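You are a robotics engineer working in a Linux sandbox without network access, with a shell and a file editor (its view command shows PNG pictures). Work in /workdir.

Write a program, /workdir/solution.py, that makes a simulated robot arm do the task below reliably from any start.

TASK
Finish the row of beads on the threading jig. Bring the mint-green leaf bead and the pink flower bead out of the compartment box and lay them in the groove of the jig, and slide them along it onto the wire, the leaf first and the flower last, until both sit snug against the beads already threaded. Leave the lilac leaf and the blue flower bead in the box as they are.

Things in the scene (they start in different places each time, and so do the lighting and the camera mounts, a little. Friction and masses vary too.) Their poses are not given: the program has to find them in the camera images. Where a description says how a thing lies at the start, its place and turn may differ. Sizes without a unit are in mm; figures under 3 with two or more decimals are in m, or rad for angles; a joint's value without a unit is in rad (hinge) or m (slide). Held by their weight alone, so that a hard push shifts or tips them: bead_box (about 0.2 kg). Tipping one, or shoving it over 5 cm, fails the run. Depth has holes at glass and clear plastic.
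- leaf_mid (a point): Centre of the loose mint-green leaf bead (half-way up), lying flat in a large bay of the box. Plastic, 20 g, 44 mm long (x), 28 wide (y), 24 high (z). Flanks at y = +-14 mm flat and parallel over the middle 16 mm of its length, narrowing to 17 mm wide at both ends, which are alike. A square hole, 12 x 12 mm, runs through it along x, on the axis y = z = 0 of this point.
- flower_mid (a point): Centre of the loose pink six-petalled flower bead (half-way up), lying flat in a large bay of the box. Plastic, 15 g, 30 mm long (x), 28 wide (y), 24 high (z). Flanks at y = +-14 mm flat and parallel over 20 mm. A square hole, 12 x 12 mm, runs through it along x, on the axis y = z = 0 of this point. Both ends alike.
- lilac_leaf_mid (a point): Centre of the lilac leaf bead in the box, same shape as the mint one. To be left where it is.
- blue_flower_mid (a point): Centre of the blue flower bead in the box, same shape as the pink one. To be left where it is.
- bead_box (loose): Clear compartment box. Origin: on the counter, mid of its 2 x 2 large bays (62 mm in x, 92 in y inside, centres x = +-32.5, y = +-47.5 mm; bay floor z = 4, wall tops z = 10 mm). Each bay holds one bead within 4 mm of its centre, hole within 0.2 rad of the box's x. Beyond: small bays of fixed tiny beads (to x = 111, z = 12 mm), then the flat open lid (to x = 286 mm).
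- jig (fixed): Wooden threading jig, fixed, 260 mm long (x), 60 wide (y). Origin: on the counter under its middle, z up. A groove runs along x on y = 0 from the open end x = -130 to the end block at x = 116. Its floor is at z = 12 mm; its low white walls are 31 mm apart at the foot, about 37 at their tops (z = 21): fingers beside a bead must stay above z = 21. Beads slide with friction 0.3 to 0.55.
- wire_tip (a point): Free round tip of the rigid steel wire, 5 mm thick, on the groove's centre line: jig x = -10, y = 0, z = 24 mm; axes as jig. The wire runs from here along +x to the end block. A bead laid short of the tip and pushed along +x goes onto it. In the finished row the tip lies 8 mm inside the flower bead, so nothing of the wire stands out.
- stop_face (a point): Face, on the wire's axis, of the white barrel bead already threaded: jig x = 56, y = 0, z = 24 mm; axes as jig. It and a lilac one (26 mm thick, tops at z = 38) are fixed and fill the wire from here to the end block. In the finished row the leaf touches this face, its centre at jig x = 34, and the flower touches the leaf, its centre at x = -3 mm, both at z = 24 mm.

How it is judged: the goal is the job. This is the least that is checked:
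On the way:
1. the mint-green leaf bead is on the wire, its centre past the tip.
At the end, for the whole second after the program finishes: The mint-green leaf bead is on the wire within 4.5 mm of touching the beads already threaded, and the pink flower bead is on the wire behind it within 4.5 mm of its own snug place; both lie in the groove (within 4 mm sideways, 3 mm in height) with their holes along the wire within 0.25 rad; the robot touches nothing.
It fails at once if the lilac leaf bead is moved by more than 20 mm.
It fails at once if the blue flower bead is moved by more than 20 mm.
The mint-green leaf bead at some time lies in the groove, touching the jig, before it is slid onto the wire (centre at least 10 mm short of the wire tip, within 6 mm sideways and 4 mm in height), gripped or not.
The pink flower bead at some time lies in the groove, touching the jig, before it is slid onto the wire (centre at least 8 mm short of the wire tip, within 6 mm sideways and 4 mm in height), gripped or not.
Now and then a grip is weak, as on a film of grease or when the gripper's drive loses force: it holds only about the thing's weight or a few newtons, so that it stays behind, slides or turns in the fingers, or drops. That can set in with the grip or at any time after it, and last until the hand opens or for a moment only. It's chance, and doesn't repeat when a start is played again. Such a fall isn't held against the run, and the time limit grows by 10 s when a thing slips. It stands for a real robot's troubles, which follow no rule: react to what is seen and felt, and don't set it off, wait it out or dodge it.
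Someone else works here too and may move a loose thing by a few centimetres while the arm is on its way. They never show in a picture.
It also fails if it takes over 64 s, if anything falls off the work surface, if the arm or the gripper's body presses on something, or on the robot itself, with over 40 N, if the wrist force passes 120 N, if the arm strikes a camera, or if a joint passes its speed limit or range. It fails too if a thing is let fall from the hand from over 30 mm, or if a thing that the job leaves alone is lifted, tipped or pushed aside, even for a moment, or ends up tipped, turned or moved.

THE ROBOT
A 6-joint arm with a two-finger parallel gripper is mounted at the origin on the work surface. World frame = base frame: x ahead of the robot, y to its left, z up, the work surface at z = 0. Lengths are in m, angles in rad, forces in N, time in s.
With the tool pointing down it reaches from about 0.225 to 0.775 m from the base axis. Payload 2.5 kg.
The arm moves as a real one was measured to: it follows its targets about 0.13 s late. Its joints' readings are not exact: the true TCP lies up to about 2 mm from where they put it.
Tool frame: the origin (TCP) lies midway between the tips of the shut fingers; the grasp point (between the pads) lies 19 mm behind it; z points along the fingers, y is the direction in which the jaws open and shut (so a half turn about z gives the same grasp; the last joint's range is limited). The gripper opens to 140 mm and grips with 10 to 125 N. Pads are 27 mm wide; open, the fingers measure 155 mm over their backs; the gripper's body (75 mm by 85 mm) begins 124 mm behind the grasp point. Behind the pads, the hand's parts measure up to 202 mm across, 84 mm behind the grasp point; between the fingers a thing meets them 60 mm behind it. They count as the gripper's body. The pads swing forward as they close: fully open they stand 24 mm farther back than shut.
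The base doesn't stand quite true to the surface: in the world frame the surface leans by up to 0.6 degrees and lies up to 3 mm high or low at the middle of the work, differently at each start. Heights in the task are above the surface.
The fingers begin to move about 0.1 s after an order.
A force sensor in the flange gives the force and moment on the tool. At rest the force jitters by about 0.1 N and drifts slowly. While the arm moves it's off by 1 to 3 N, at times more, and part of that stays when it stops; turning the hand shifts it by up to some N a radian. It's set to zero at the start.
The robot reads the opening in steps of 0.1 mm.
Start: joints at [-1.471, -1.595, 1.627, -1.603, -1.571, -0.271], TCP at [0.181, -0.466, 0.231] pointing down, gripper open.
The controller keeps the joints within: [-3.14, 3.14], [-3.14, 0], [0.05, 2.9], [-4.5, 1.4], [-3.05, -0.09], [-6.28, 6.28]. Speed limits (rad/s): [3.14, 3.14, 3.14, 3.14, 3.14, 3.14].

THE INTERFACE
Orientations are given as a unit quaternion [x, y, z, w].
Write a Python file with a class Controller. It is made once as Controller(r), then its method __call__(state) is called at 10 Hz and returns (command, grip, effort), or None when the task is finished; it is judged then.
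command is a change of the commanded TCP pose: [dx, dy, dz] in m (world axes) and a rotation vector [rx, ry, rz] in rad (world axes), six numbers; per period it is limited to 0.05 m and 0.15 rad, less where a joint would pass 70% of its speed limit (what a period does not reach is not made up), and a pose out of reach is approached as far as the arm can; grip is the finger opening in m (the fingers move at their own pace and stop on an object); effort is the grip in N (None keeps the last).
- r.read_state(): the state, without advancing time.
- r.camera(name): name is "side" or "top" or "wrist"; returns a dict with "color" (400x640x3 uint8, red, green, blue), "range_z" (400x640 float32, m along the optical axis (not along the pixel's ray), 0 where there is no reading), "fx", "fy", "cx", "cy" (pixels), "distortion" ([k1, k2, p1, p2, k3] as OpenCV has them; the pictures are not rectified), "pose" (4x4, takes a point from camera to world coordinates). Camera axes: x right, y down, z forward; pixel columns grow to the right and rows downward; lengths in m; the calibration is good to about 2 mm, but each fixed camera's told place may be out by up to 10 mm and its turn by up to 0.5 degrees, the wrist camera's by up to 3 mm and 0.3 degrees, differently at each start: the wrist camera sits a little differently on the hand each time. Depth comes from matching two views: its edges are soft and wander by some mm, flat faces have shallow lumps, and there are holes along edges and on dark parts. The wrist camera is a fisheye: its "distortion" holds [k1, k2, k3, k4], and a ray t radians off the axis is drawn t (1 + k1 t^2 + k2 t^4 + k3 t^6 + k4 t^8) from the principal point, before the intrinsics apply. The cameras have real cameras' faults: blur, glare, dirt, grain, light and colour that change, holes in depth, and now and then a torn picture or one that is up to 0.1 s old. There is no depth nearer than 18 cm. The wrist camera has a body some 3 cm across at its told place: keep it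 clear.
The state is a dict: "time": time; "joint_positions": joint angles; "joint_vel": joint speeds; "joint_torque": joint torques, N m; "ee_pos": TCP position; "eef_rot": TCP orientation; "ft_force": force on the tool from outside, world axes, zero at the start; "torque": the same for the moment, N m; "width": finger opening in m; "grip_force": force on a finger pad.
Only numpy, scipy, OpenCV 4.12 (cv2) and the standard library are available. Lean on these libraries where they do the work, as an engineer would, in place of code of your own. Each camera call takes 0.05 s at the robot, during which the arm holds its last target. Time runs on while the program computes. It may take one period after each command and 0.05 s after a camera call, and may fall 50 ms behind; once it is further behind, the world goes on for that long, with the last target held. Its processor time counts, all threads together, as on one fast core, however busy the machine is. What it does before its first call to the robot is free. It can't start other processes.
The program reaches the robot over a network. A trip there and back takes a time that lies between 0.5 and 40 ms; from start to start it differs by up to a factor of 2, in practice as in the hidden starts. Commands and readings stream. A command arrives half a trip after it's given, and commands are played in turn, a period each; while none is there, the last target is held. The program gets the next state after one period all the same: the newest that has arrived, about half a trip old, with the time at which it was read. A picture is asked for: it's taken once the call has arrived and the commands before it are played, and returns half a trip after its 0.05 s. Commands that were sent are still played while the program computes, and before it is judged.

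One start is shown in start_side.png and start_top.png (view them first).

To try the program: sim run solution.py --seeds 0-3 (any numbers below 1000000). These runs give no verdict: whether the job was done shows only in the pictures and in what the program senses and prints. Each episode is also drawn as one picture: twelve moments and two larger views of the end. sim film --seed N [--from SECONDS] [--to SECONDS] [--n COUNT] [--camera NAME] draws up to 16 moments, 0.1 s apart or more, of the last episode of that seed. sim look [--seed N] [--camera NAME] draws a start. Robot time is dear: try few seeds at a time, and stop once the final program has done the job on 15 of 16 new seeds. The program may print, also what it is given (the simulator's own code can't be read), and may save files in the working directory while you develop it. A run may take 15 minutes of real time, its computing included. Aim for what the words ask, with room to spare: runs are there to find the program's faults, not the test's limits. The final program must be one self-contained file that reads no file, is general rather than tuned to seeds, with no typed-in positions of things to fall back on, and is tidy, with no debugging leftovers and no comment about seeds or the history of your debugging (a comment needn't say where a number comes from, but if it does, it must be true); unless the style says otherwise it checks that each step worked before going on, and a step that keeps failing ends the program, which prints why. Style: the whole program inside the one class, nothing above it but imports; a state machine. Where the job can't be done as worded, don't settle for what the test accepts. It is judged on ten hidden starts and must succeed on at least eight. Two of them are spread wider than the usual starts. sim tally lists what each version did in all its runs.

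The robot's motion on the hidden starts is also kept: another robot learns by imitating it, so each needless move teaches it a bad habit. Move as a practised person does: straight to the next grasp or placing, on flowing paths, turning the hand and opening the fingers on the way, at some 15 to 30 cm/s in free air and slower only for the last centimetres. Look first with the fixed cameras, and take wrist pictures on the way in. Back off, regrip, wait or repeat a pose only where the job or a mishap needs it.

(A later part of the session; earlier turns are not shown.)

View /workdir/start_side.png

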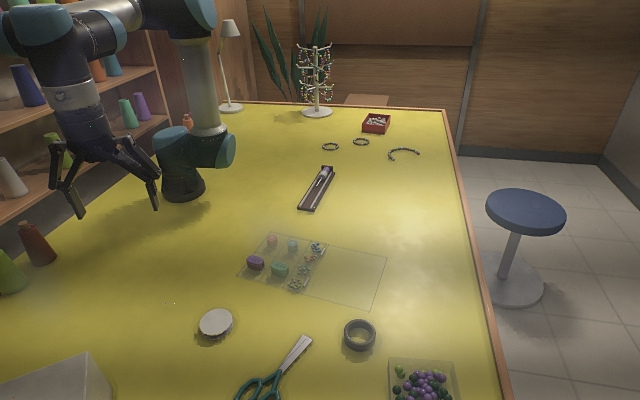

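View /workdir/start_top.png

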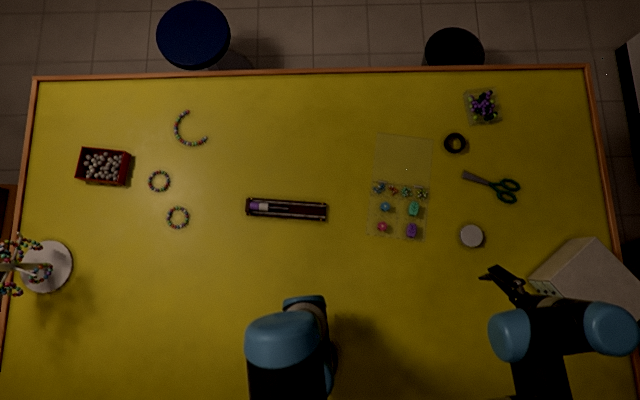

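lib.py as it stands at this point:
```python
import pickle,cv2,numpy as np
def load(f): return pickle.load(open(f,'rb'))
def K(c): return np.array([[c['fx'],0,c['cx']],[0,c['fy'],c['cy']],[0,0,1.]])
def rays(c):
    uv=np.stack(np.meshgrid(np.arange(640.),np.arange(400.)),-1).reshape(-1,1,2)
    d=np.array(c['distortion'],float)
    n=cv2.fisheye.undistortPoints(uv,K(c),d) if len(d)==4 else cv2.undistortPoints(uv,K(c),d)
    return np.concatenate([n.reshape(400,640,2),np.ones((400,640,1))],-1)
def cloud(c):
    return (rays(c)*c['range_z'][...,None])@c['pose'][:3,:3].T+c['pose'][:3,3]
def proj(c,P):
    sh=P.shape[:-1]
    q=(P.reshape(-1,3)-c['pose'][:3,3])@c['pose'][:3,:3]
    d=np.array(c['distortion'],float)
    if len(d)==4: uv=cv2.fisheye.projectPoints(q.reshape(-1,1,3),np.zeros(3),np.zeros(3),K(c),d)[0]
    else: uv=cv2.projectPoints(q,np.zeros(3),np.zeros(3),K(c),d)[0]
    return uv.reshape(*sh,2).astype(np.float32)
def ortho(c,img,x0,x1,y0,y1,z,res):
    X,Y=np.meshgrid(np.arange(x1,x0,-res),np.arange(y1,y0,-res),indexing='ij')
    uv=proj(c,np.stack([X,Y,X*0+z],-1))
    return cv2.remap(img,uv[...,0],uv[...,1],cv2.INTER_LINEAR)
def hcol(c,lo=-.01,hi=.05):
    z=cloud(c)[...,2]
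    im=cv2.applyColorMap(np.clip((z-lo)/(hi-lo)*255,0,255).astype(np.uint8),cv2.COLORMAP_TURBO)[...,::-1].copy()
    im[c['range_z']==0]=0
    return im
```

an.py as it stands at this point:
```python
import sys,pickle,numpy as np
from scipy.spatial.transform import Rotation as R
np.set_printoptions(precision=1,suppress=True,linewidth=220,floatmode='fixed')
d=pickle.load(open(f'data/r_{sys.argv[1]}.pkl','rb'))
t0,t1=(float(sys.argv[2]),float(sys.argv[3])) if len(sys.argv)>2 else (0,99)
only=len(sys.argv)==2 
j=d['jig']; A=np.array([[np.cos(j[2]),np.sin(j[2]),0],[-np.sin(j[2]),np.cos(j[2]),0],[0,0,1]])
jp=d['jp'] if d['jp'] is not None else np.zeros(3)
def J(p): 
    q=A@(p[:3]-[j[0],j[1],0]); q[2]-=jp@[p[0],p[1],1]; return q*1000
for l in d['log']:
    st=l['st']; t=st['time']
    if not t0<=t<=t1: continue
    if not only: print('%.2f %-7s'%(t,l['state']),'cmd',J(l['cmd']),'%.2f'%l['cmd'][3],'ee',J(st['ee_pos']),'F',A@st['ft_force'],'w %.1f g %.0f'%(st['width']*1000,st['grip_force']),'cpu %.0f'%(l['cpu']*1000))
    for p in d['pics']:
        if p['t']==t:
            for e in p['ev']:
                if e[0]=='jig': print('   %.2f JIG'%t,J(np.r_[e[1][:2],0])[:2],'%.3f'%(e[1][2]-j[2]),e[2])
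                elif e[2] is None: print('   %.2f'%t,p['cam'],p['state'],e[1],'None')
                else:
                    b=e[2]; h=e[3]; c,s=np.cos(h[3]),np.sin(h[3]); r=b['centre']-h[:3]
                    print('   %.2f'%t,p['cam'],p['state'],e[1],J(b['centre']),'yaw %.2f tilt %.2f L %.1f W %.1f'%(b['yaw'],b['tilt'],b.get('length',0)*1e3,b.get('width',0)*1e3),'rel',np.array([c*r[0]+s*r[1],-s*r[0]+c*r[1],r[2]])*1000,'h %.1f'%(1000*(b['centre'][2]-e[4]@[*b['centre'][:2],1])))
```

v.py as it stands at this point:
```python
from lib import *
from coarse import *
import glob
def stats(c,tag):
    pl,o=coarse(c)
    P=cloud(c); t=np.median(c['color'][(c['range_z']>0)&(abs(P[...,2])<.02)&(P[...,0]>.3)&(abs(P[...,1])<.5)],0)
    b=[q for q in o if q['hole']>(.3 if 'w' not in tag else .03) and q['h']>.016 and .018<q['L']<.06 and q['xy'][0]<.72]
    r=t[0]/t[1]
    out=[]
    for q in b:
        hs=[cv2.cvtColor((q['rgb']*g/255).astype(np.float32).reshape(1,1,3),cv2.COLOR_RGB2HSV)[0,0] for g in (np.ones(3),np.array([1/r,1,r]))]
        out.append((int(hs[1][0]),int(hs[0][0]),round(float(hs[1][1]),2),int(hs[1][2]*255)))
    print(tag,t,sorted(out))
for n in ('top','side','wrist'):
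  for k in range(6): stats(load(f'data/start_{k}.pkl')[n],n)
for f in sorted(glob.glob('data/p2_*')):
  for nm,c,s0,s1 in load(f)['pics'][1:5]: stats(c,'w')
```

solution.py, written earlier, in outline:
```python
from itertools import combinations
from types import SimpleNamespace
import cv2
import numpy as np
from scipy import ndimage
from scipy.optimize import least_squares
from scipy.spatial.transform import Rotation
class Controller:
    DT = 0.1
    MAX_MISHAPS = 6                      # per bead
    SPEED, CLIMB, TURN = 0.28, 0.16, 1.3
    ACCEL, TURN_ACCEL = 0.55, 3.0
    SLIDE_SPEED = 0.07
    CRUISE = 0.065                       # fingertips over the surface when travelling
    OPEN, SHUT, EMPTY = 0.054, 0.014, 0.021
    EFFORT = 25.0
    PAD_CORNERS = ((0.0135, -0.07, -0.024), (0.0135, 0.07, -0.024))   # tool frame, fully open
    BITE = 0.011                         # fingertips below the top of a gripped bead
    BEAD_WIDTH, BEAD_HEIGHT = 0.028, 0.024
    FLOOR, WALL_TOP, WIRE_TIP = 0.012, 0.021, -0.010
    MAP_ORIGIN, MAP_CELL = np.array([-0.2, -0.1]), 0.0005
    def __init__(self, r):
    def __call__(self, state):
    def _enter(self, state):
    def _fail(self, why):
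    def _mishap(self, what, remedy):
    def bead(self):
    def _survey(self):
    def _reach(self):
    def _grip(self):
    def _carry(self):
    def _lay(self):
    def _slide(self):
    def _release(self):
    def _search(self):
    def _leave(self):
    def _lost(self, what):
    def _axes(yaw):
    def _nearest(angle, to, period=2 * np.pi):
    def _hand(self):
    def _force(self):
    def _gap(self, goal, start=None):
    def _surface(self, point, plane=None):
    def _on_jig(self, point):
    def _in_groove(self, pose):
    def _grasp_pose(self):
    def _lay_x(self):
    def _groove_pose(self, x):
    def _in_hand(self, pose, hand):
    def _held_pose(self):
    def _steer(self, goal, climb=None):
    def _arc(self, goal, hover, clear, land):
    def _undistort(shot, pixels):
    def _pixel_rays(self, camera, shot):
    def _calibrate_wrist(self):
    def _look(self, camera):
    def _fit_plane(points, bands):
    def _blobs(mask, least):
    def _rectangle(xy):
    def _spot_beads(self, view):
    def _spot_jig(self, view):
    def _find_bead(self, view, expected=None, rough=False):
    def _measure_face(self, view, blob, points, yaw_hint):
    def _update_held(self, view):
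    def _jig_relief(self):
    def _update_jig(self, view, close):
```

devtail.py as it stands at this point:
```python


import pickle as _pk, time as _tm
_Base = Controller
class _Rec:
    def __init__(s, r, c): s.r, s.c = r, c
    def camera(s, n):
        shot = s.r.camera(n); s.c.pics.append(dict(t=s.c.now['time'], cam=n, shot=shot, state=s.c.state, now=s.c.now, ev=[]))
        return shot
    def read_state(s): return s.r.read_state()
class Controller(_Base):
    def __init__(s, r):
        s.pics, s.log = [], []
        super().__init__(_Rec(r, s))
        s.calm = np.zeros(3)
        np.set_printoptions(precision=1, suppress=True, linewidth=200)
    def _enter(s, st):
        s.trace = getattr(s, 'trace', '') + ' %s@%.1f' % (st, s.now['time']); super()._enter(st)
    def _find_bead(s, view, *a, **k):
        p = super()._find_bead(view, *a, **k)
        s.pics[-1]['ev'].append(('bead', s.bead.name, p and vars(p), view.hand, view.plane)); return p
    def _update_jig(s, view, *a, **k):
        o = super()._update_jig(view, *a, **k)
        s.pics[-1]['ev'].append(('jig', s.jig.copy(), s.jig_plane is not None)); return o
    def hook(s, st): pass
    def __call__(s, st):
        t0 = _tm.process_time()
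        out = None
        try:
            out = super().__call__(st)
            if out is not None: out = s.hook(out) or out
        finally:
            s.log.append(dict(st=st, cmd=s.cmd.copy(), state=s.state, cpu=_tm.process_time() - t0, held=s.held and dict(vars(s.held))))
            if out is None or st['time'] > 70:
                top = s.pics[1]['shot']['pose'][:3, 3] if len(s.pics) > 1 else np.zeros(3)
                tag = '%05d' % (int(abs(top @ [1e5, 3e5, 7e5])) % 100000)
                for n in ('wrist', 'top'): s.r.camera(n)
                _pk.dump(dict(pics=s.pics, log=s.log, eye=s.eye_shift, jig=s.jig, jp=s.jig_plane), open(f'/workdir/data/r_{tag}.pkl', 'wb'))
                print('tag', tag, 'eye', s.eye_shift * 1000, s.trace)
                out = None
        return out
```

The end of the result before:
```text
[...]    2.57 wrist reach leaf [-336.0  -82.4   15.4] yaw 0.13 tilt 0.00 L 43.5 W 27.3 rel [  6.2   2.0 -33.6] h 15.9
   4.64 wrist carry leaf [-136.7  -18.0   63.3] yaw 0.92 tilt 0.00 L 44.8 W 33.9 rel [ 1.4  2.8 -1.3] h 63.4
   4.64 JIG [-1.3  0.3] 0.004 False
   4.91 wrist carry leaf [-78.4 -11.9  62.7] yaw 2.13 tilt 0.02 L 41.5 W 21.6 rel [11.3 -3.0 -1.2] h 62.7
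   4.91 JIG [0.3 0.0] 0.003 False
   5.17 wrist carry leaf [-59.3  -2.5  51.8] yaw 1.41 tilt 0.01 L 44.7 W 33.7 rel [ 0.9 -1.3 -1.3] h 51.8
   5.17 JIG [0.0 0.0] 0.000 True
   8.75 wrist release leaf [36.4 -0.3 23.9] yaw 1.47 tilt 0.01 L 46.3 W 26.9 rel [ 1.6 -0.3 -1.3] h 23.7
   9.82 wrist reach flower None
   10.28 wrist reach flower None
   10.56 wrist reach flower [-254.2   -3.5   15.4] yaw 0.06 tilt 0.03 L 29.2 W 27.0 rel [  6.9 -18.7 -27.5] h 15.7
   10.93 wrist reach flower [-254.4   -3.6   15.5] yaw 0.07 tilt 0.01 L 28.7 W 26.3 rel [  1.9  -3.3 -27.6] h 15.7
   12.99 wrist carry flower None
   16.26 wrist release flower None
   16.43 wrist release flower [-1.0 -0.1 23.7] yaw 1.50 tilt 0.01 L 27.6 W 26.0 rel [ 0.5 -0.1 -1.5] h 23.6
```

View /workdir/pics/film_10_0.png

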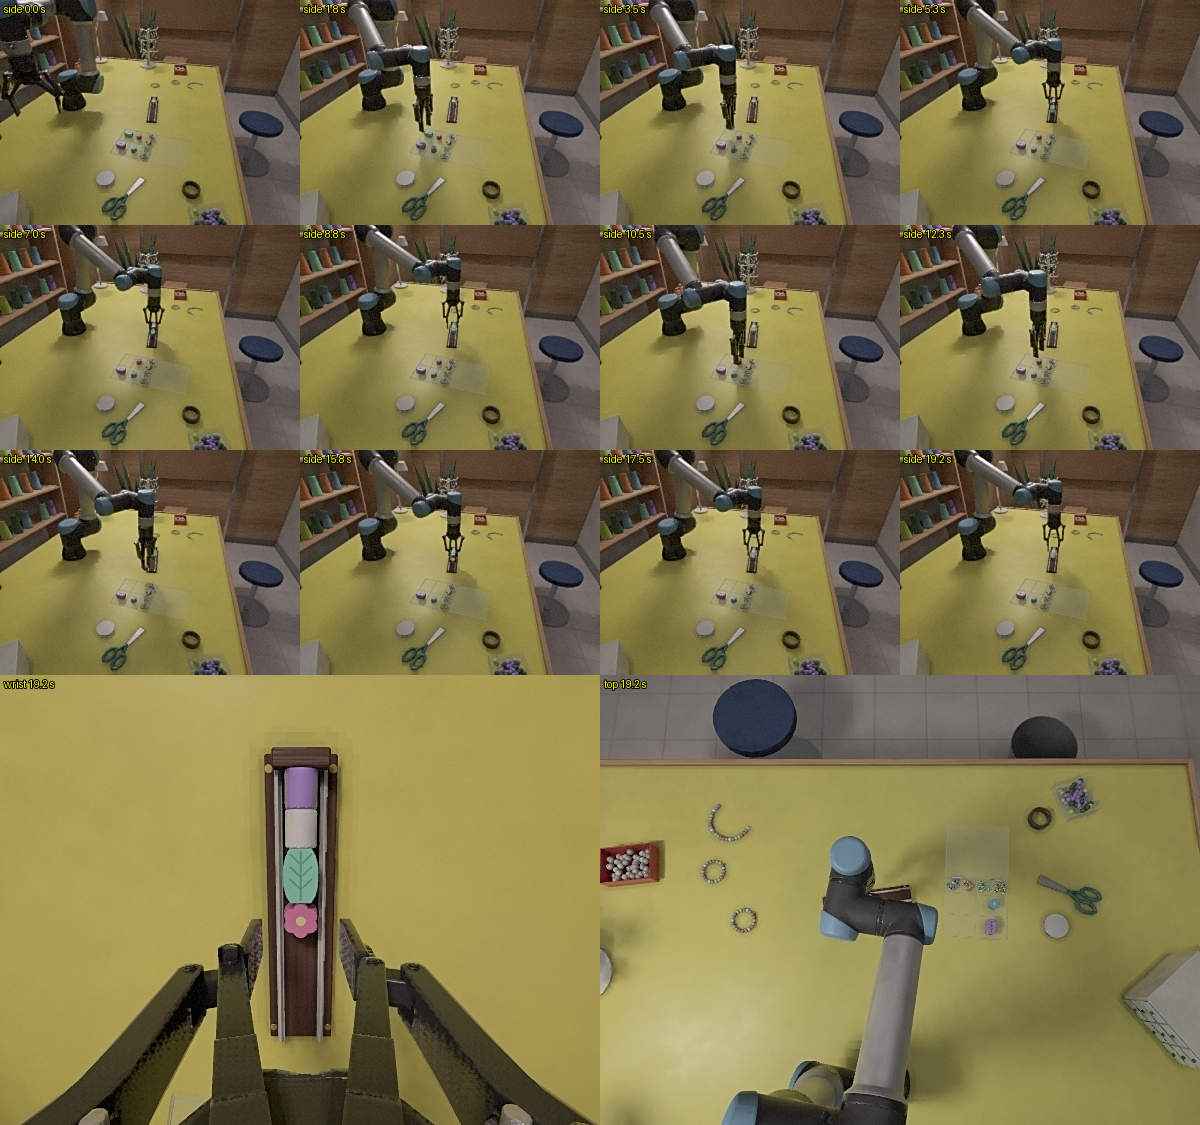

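```bash
cd /workdir; cat > sheet.py <<'E'
import sys,pickle,numpy as np,cv2
from lib import *
ims=[]
for a in sys.argv[1:]:
    tag,*rng=a.split(':'); d=load(f'data/r_{tag}.pkl'); t0,t1=map(float,rng) if rng else (0.1,99)
    for p in d['pics']:
        if t0<=p['t']<=t1 and p['cam']=='wrist':
            c=p['shot']; im=np.vstack([c['color'][60:330,170:470],hcol(c,0,.09)[60:330,170:470]]).copy()
            cv2.putText(im,'%s %.2f %s'%(tag,p['t'],p['state']),(3,14),0,.5,(255,255,255)); ims.append(im)
while len(ims)%6: ims.append(ims[0]*0)
cv2.imwrite('a.png',np.vstack([np.hstack(ims[i:i+6]) for i in range(0,len(ims),6)])[...,::-1])
E
python3 sheet.py 36865:1:10.1 53212:4.8:5 53212:9:16.5
```

View /workdir/a.png

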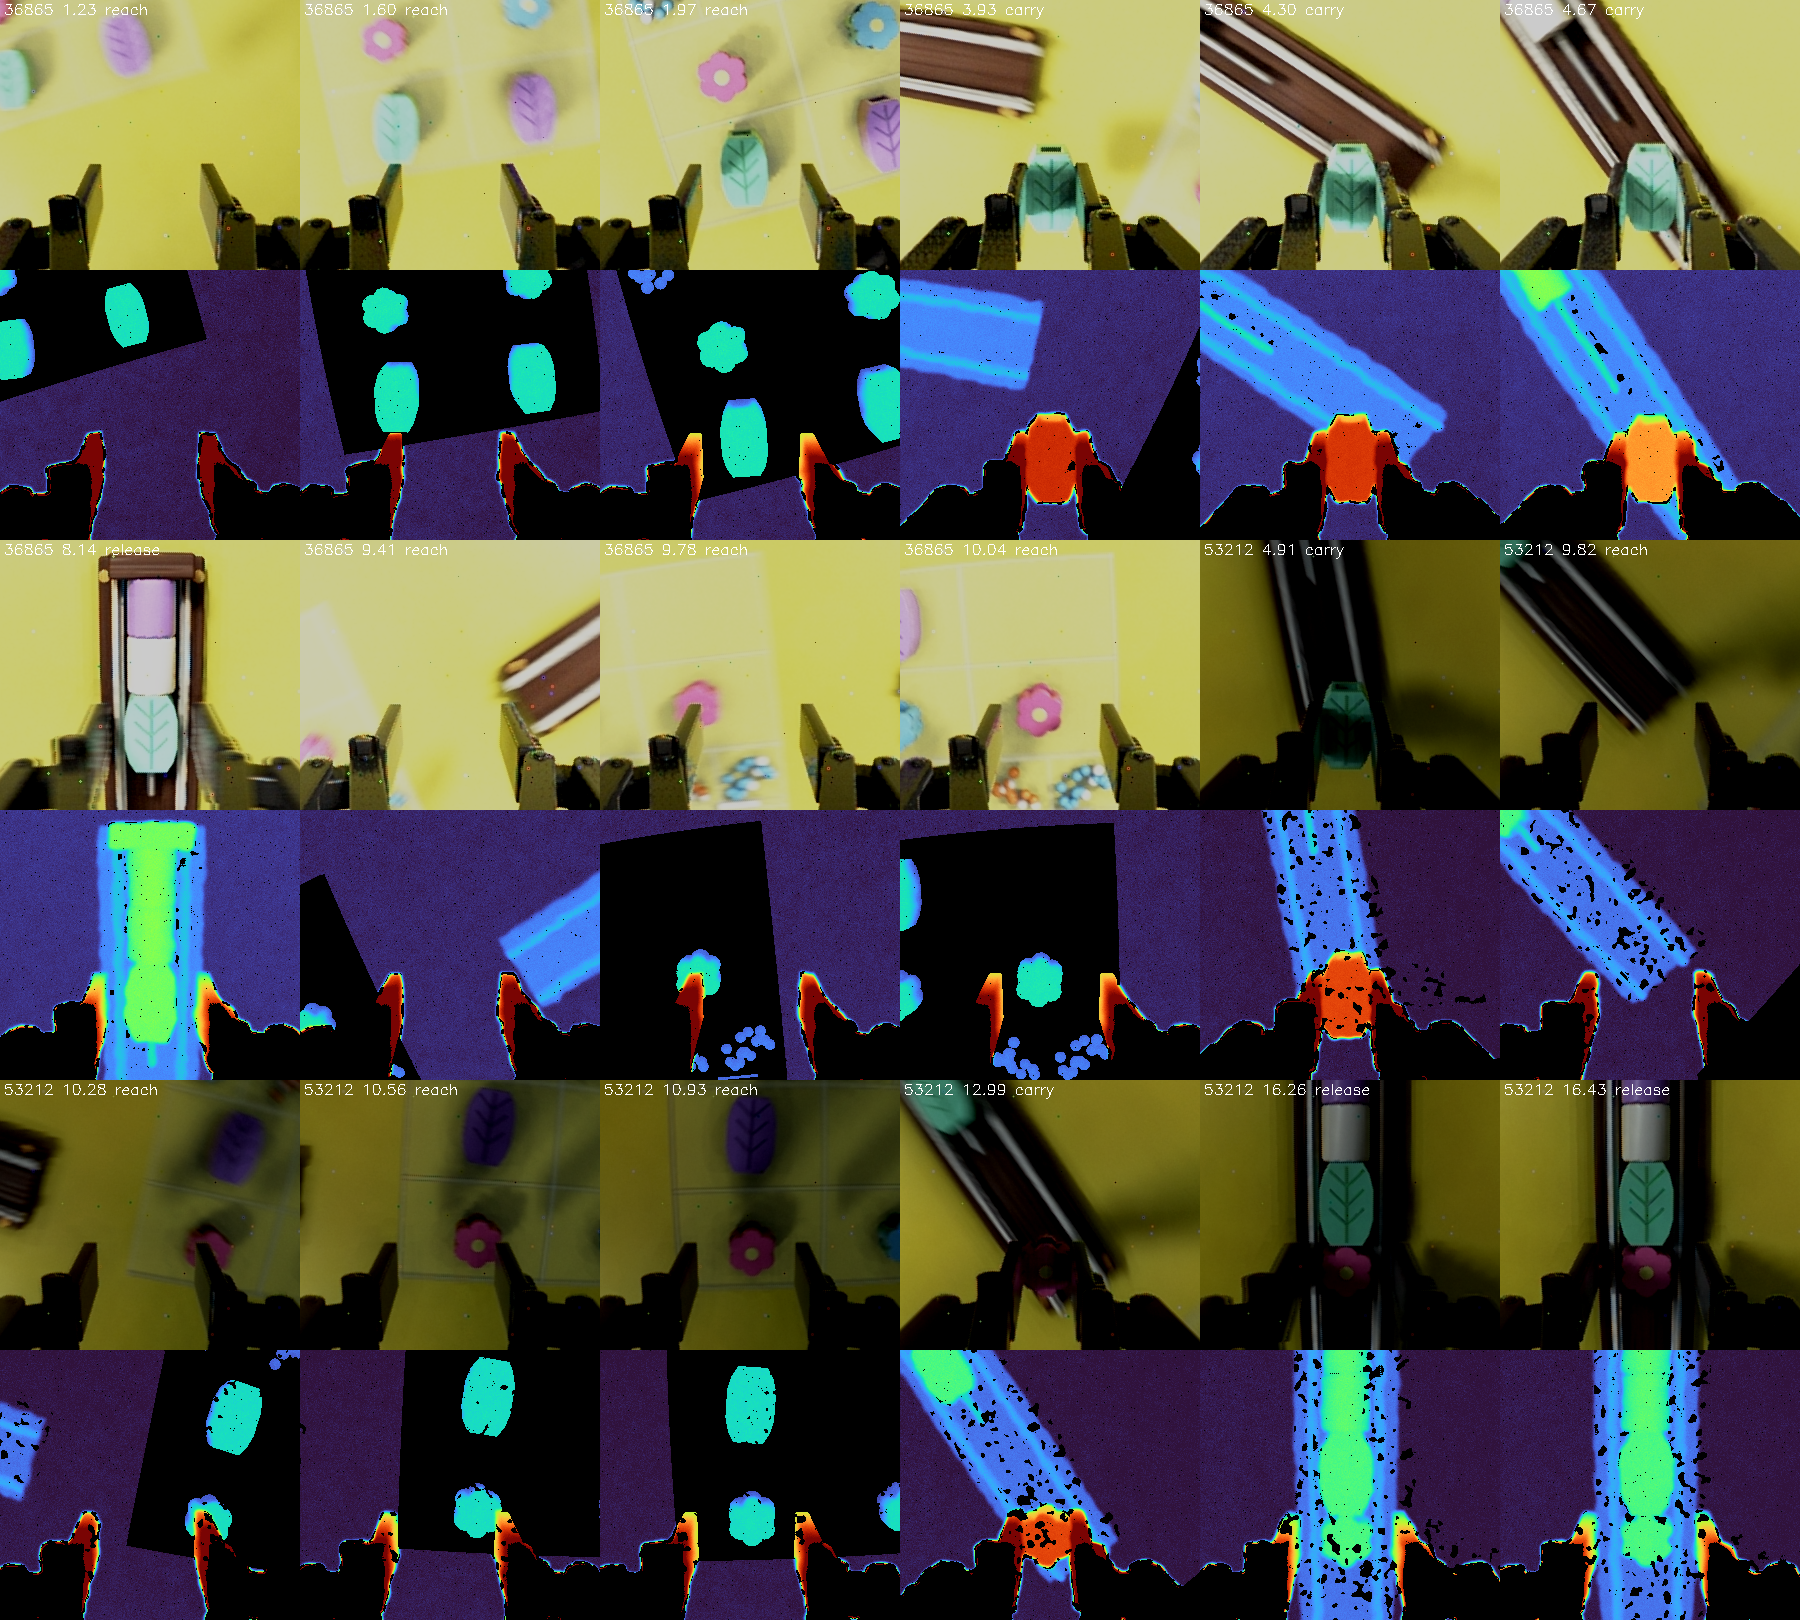

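```bash
cd /workdir; python3 an.py 53212 6.1 8.8;  python3 an.py 53212 15.3 16.5; cat > v.py <<'E'
from lib import *
import solution
np.set_printoptions(precision=1,suppress=True,linewidth=200)
class R:
    def camera(s,n): return s.shot
for tag in ('36865','53212'):
  d=load(f'data/r_{tag}.pkl'); r=R(); r.shot=d['pics'][0]['shot']; c=solution.Controller(r); c.now=d['pics'][0]['now']; c._calibrate_wrist()
  T=np.array([l['st']['time'] for l in d['log']]); E=np.array([l['st']['ee_pos'] for l in d['log']])
  for p in d['pics'][2:]:
    if p['cam']!='wrist': continue
    r.shot=p['shot']; v=c._look('wrist'); c.jig=d['jig'].copy(); c.plane=d['jp']
    ts=np.arange(-.2,.2,.005); e=np.stack([np.interp(p['t']+ts,T,E[:,i]) for i in range(3)],1); k=np.linalg.norm(e-v.hand[:3],axis=1).argmin()
    c._update_jig(v,False)
    A=c._axes(d['jig'][2]); X=(v.points[...,:2]-d['jig'][:2])@A.T
    m=(abs(X[...,1])<.008)&(X[...,0]>.09)&(X[...,0]<.14)&v.valid
    print(tag,'%.2f'%p['t'],p['state'],'lag %.3f'%ts[k],A@(c.jig-d['jig'])[:2]*1000,'%.3f'%(c.jig-d['jig'])[2],[round(float(np.median(v.height[m&(abs(X[...,0]-x)<.001)]))*1000) for x in np.arange(.11,.137,.002)] if p['state']=='release' else '')
E
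python3 v.py
```

```text
6.15 lay     cmd [-46.9   0.0  25.3] 1.52 ee [-46.9   0.0  26.5] F [ 6.5  3.4 -0.0] w 26.5 g 25 cpu 0
6.25 lay     cmd [-46.9   0.0  24.8] 1.52 ee [-46.9   0.0  25.9] F [6.8 3.6 0.3] w 26.5 g 25 cpu 0
6.35 lay     cmd [-46.9   0.0  24.3] 1.52 ee [-46.9   0.0  25.4] F [ 6.2  3.7 -0.4] w 26.5 g 25 cpu 1
6.45 slide   cmd [-43.9   0.0  25.1] 1.52 ee [-46.9  -0.1  25.0] F [6.2 4.7 4.9] w 26.5 g 25 cpu 0
6.55 slide   cmd [-37.9  -0.0  25.2] 1.52 ee [-46.7  -0.3  25.0] F [5.4 3.6 6.2] w 26.5 g 25 cpu 1
6.65 slide   cmd [-30.9   0.0  25.2] 1.52 ee [-44.4  -0.2  25.1] F [5.5 3.0 1.2] w 26.5 g 25 cpu 0
6.75 slide   cmd [-23.9  -0.0  25.2] 1.52 ee [-39.5  -0.1  25.1] F [5.9 2.8 0.1] w 26.5 g 25 cpu 0
6.85 slide   cmd [-16.9   0.0  25.2] 1.52 ee [-33.1  -0.0  25.2] F [ 6.7  3.2 -0.8] w 26.5 g 25 cpu 0
6.95 slide   cmd [-9.9  0.0 25.2] 1.52 ee [-26.2  -0.0  25.2] F [6.5 3.9 0.2] w 26.5 g 25 cpu 0
7.05 slide   cmd [-2.9  0.0 25.2] 1.52 ee [-19.2  -0.0  25.2] F [ 5.8  2.3 -0.8] w 26.5 g 25 cpu 0
7.15 slide   cmd [ 4.1  0.0 25.2] 1.52 ee [-12.2  -0.0  25.2] F [7.0 3.4 0.2] w 26.5 g 25 cpu 0
7.25 slide   cmd [11.1  0.0 25.2] 1.52 ee [-5.2 -0.0 25.2] F [ 5.8  3.5 -0.2] w 26.5 g 25 cpu 0
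7.35 slide   cmd [18.1  0.0 25.2] 1.52 ee [ 1.8 -0.0 25.2] F [5.2 4.0 0.4] w 26.5 g 25 cpu 0
7.45 slide   cmd [24.1 -0.0 25.2] 1.52 ee [ 8.8 -0.0 25.2] F [6.2 3.0 0.8] w 26.5 g 25 cpu 0
7.55 slide   cmd [27.7  0.0 25.2] 1.52 ee [15.7 -0.1 25.2] F [5.5 3.4 0.3] w 26.5 g 25 cpu 0
7.65 slide   cmd [29.8  0.0 25.2] 1.52 ee [21.8 -0.0 25.2] F [5.4 2.9 0.6] w 26.5 g 25 cpu 0
7.75 slide   cmd [31.1  0.0 25.2] 1.52 ee [26.2 -0.0 25.2] F [5.2 3.0 1.5] w 26.5 g 25 cpu 1
7.85 slide   cmd [31.9  0.0 25.2] 1.52 ee [28.9 -0.0 25.2] F [6.5 3.4 0.7] w 26.5 g 25 cpu 1
7.95 slide   cmd [32.5  0.0 25.2] 1.52 ee [30.6 -0.1 25.3] F [5.6 2.6 1.0] w 26.5 g 25 cpu 0
8.05 slide   cmd [33.1  0.0 25.2] 1.52 ee [31.6 -0.1 25.3] F [6.1 3.1 0.8] w 26.5 g 25 cpu 0
8.15 slide   cmd [33.7  0.0 25.2] 1.52 ee [32.3 -0.1 25.3] F [5.8 2.8 1.3] w 26.5 g 25 cpu 0
8.25 slide   cmd [34.3  0.0 25.2] 1.52 ee [32.9 -0.0 25.3] F [5.8 3.1 0.8] w 26.5 g 25 cpu 0
8.35 slide   cmd [34.9  0.0 25.2] 1.52 ee [33.5 -0.1 25.3] F [5.6 3.1 1.0] w 26.5 g 25 cpu 0
8.45 slide   cmd [35.5  0.0 25.2] 1.52 ee [34.1 -0.1 25.3] F [6.0 2.9 0.6] w 26.5 g 25 cpu 0
8.55 release cmd [34.7  0.0 25.2] 1.52 ee [34.7 -0.1 25.3] F [6.1 3.2 1.2] w 26.5 g 25 cpu 0
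8.65 release cmd [34.7  0.0 25.2] 1.52 ee [35.1 -0.1 25.3] F [5.2 3.3 1.0] w 26.5 g 25 cpu 0
8.75 reach   cmd [34.7  0.0 32.3] 1.52 ee [34.9 -0.0 25.2] F [6.1 3.1 0.4] w 44.7 g 0 cpu 36
   8.75 wrist release leaf [36.4 -0.3 23.9] yaw 1.47 tilt 0.01 L 46.3 W 26.9 rel [ 1.6 -0.3 -1.3] h 23.7
15.36 slide   cmd [-4.0 -0.0 25.2] 1.52 ee [-6.6  0.0 25.2] F [ 5.9  2.8 -0.2] w 26.5 g 25 cpu 0
15.46 slide   cmd [-3.4 -0.0 25.2] 1.52 ee [-5.2  0.0 25.2] F [5.8 2.9 0.0] w 26.5 g 25 cpu 0
15.56 slide   cmd [-2.8  0.0 25.2] 1.52 ee [-4.3  0.0 25.2] F [ 5.7  3.1 -0.2] w 26.5 g 25 cpu 0
15.66 slide   cmd [-2.2  0.0 25.2] 1.52 ee [-3.6  0.0 25.2] F [ 6.1  3.2 -0.4] w 26.5 g 25 cpu 0
15.76 slide   cmd [-1.6  0.0 25.2] 1.52 ee [-3.0  0.0 25.2] F [ 6.3  3.3 -0.5] w 26.5 g 25 cpu 0
15.86 slide   cmd [-1.0  0.0 25.2] 1.52 ee [-2.4  0.0 25.2] F [ 6.2  3.8 -0.4] w 26.5 g 25 cpu 0
15.96 slide   cmd [-0.4  0.0 25.2] 1.52 ee [-1.8  0.0 25.2] F [ 5.8  3.8 -0.1] w 26.5 g 25 cpu 0
16.06 release cmd [-1.5  0.0 25.2] 1.52 ee [-1.5 -0.1 25.2] F [ 2.5  3.2 -0.3] w 26.5 g 25 cpu 0
16.16 release cmd [-1.5  0.0 25.2] 1.52 ee [-1.4 -0.1 25.2] F [1.2 3.5 0.2] w 26.5 g 25 cpu 0
16.26 release cmd [-1.5  0.0 25.2] 1.52 ee [-1.3 -0.0 25.2] F [5.9 3.5 0.3] w 44.7 g 0 cpu 20
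   16.26 wrist release flower None
16.43 leave   cmd [-1.5  0.0 32.4] 1.52 ee [-1.5 -0.0 25.2] F [5.9 3.5 0.2] w 53.9 g 0 cpu 43
   16.43 wrist release flower [-1.0 -0.1 23.7] yaw 1.50 tilt 0.01 L 27.6 W 26.0 rel [ 0.5 -0.1 -1.5] h 23.6
36865 1.23 reach lag 0.035 [0. 0.] 0.000 
36865 1.60 reach lag 0.025 [-1.2  0.5] 0.002 
36865 1.97 reach lag 0.030 [-1.8  0.6] 0.004 
36865 3.93 carry lag 0.020 [-1.2  0.1] 0.001 
36865 4.30 carry lag 0.025 [-1.2  0.1] 0.000 
36865 4.67 carry lag 0.030 [-0.  0.] 0.000 
36865 8.14 release lag -0.015 [16.  -0.2] 0.002 [37, 36, 36, 36, 36, 36, 36, 36, 36, 35, 22, 4, 0, 0]
36865 9.41 reach lag 0.020 [-11.5   0.2] 0.000 
36865 9.78 reach lag 0.025 [-1.6  0.8] 0.001 
36865 10.04 reach lag 0.035 [-1.4  0.8] -0.000 
36865 11.82 search lag 0.035 [-1.6  0.8] 0.001 
36865 11.82 reach lag 0.140 [-1.8  0.9] 0.001 
36865 14.35 carry lag 0.025 [-38.5   0.1] -0.004 
numpy/_core/fromnumeric.py:3860: RuntimeWarning: Mean of empty slice.
  return _methods._mean(a, axis=axis, dtype=dtype,
numpy/_core/_methods.py:144: RuntimeWarning: invalid value encountered in divide
  ret = ret.dtype.type(ret / rcount)
Traceback (most recent call last):
  File "/workdir/v.py", line 16, in <module>
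    print(tag,'%.2f'%p['t'],p['state'],'lag %.3f'%ts[k],A@(c.jig-d['jig'])[:2]*1000,'%.3f'%(c.jig-d['jig'])[2],[round(float(np.median(v.height[m&(abs(X[...,0]-x)<.001)]))*1000) for x in np.arange(.11,.137,.002)] if p['state']=='release' else '')
                                                                                                                ~~~~~^^^^^^^^^^^^^^^^^^^^^^^^^^^^^^^^^^^^^^^^^^^^^^^^^^^^^^^^^^^
ValueError: cannot convert float NaN to integer
```

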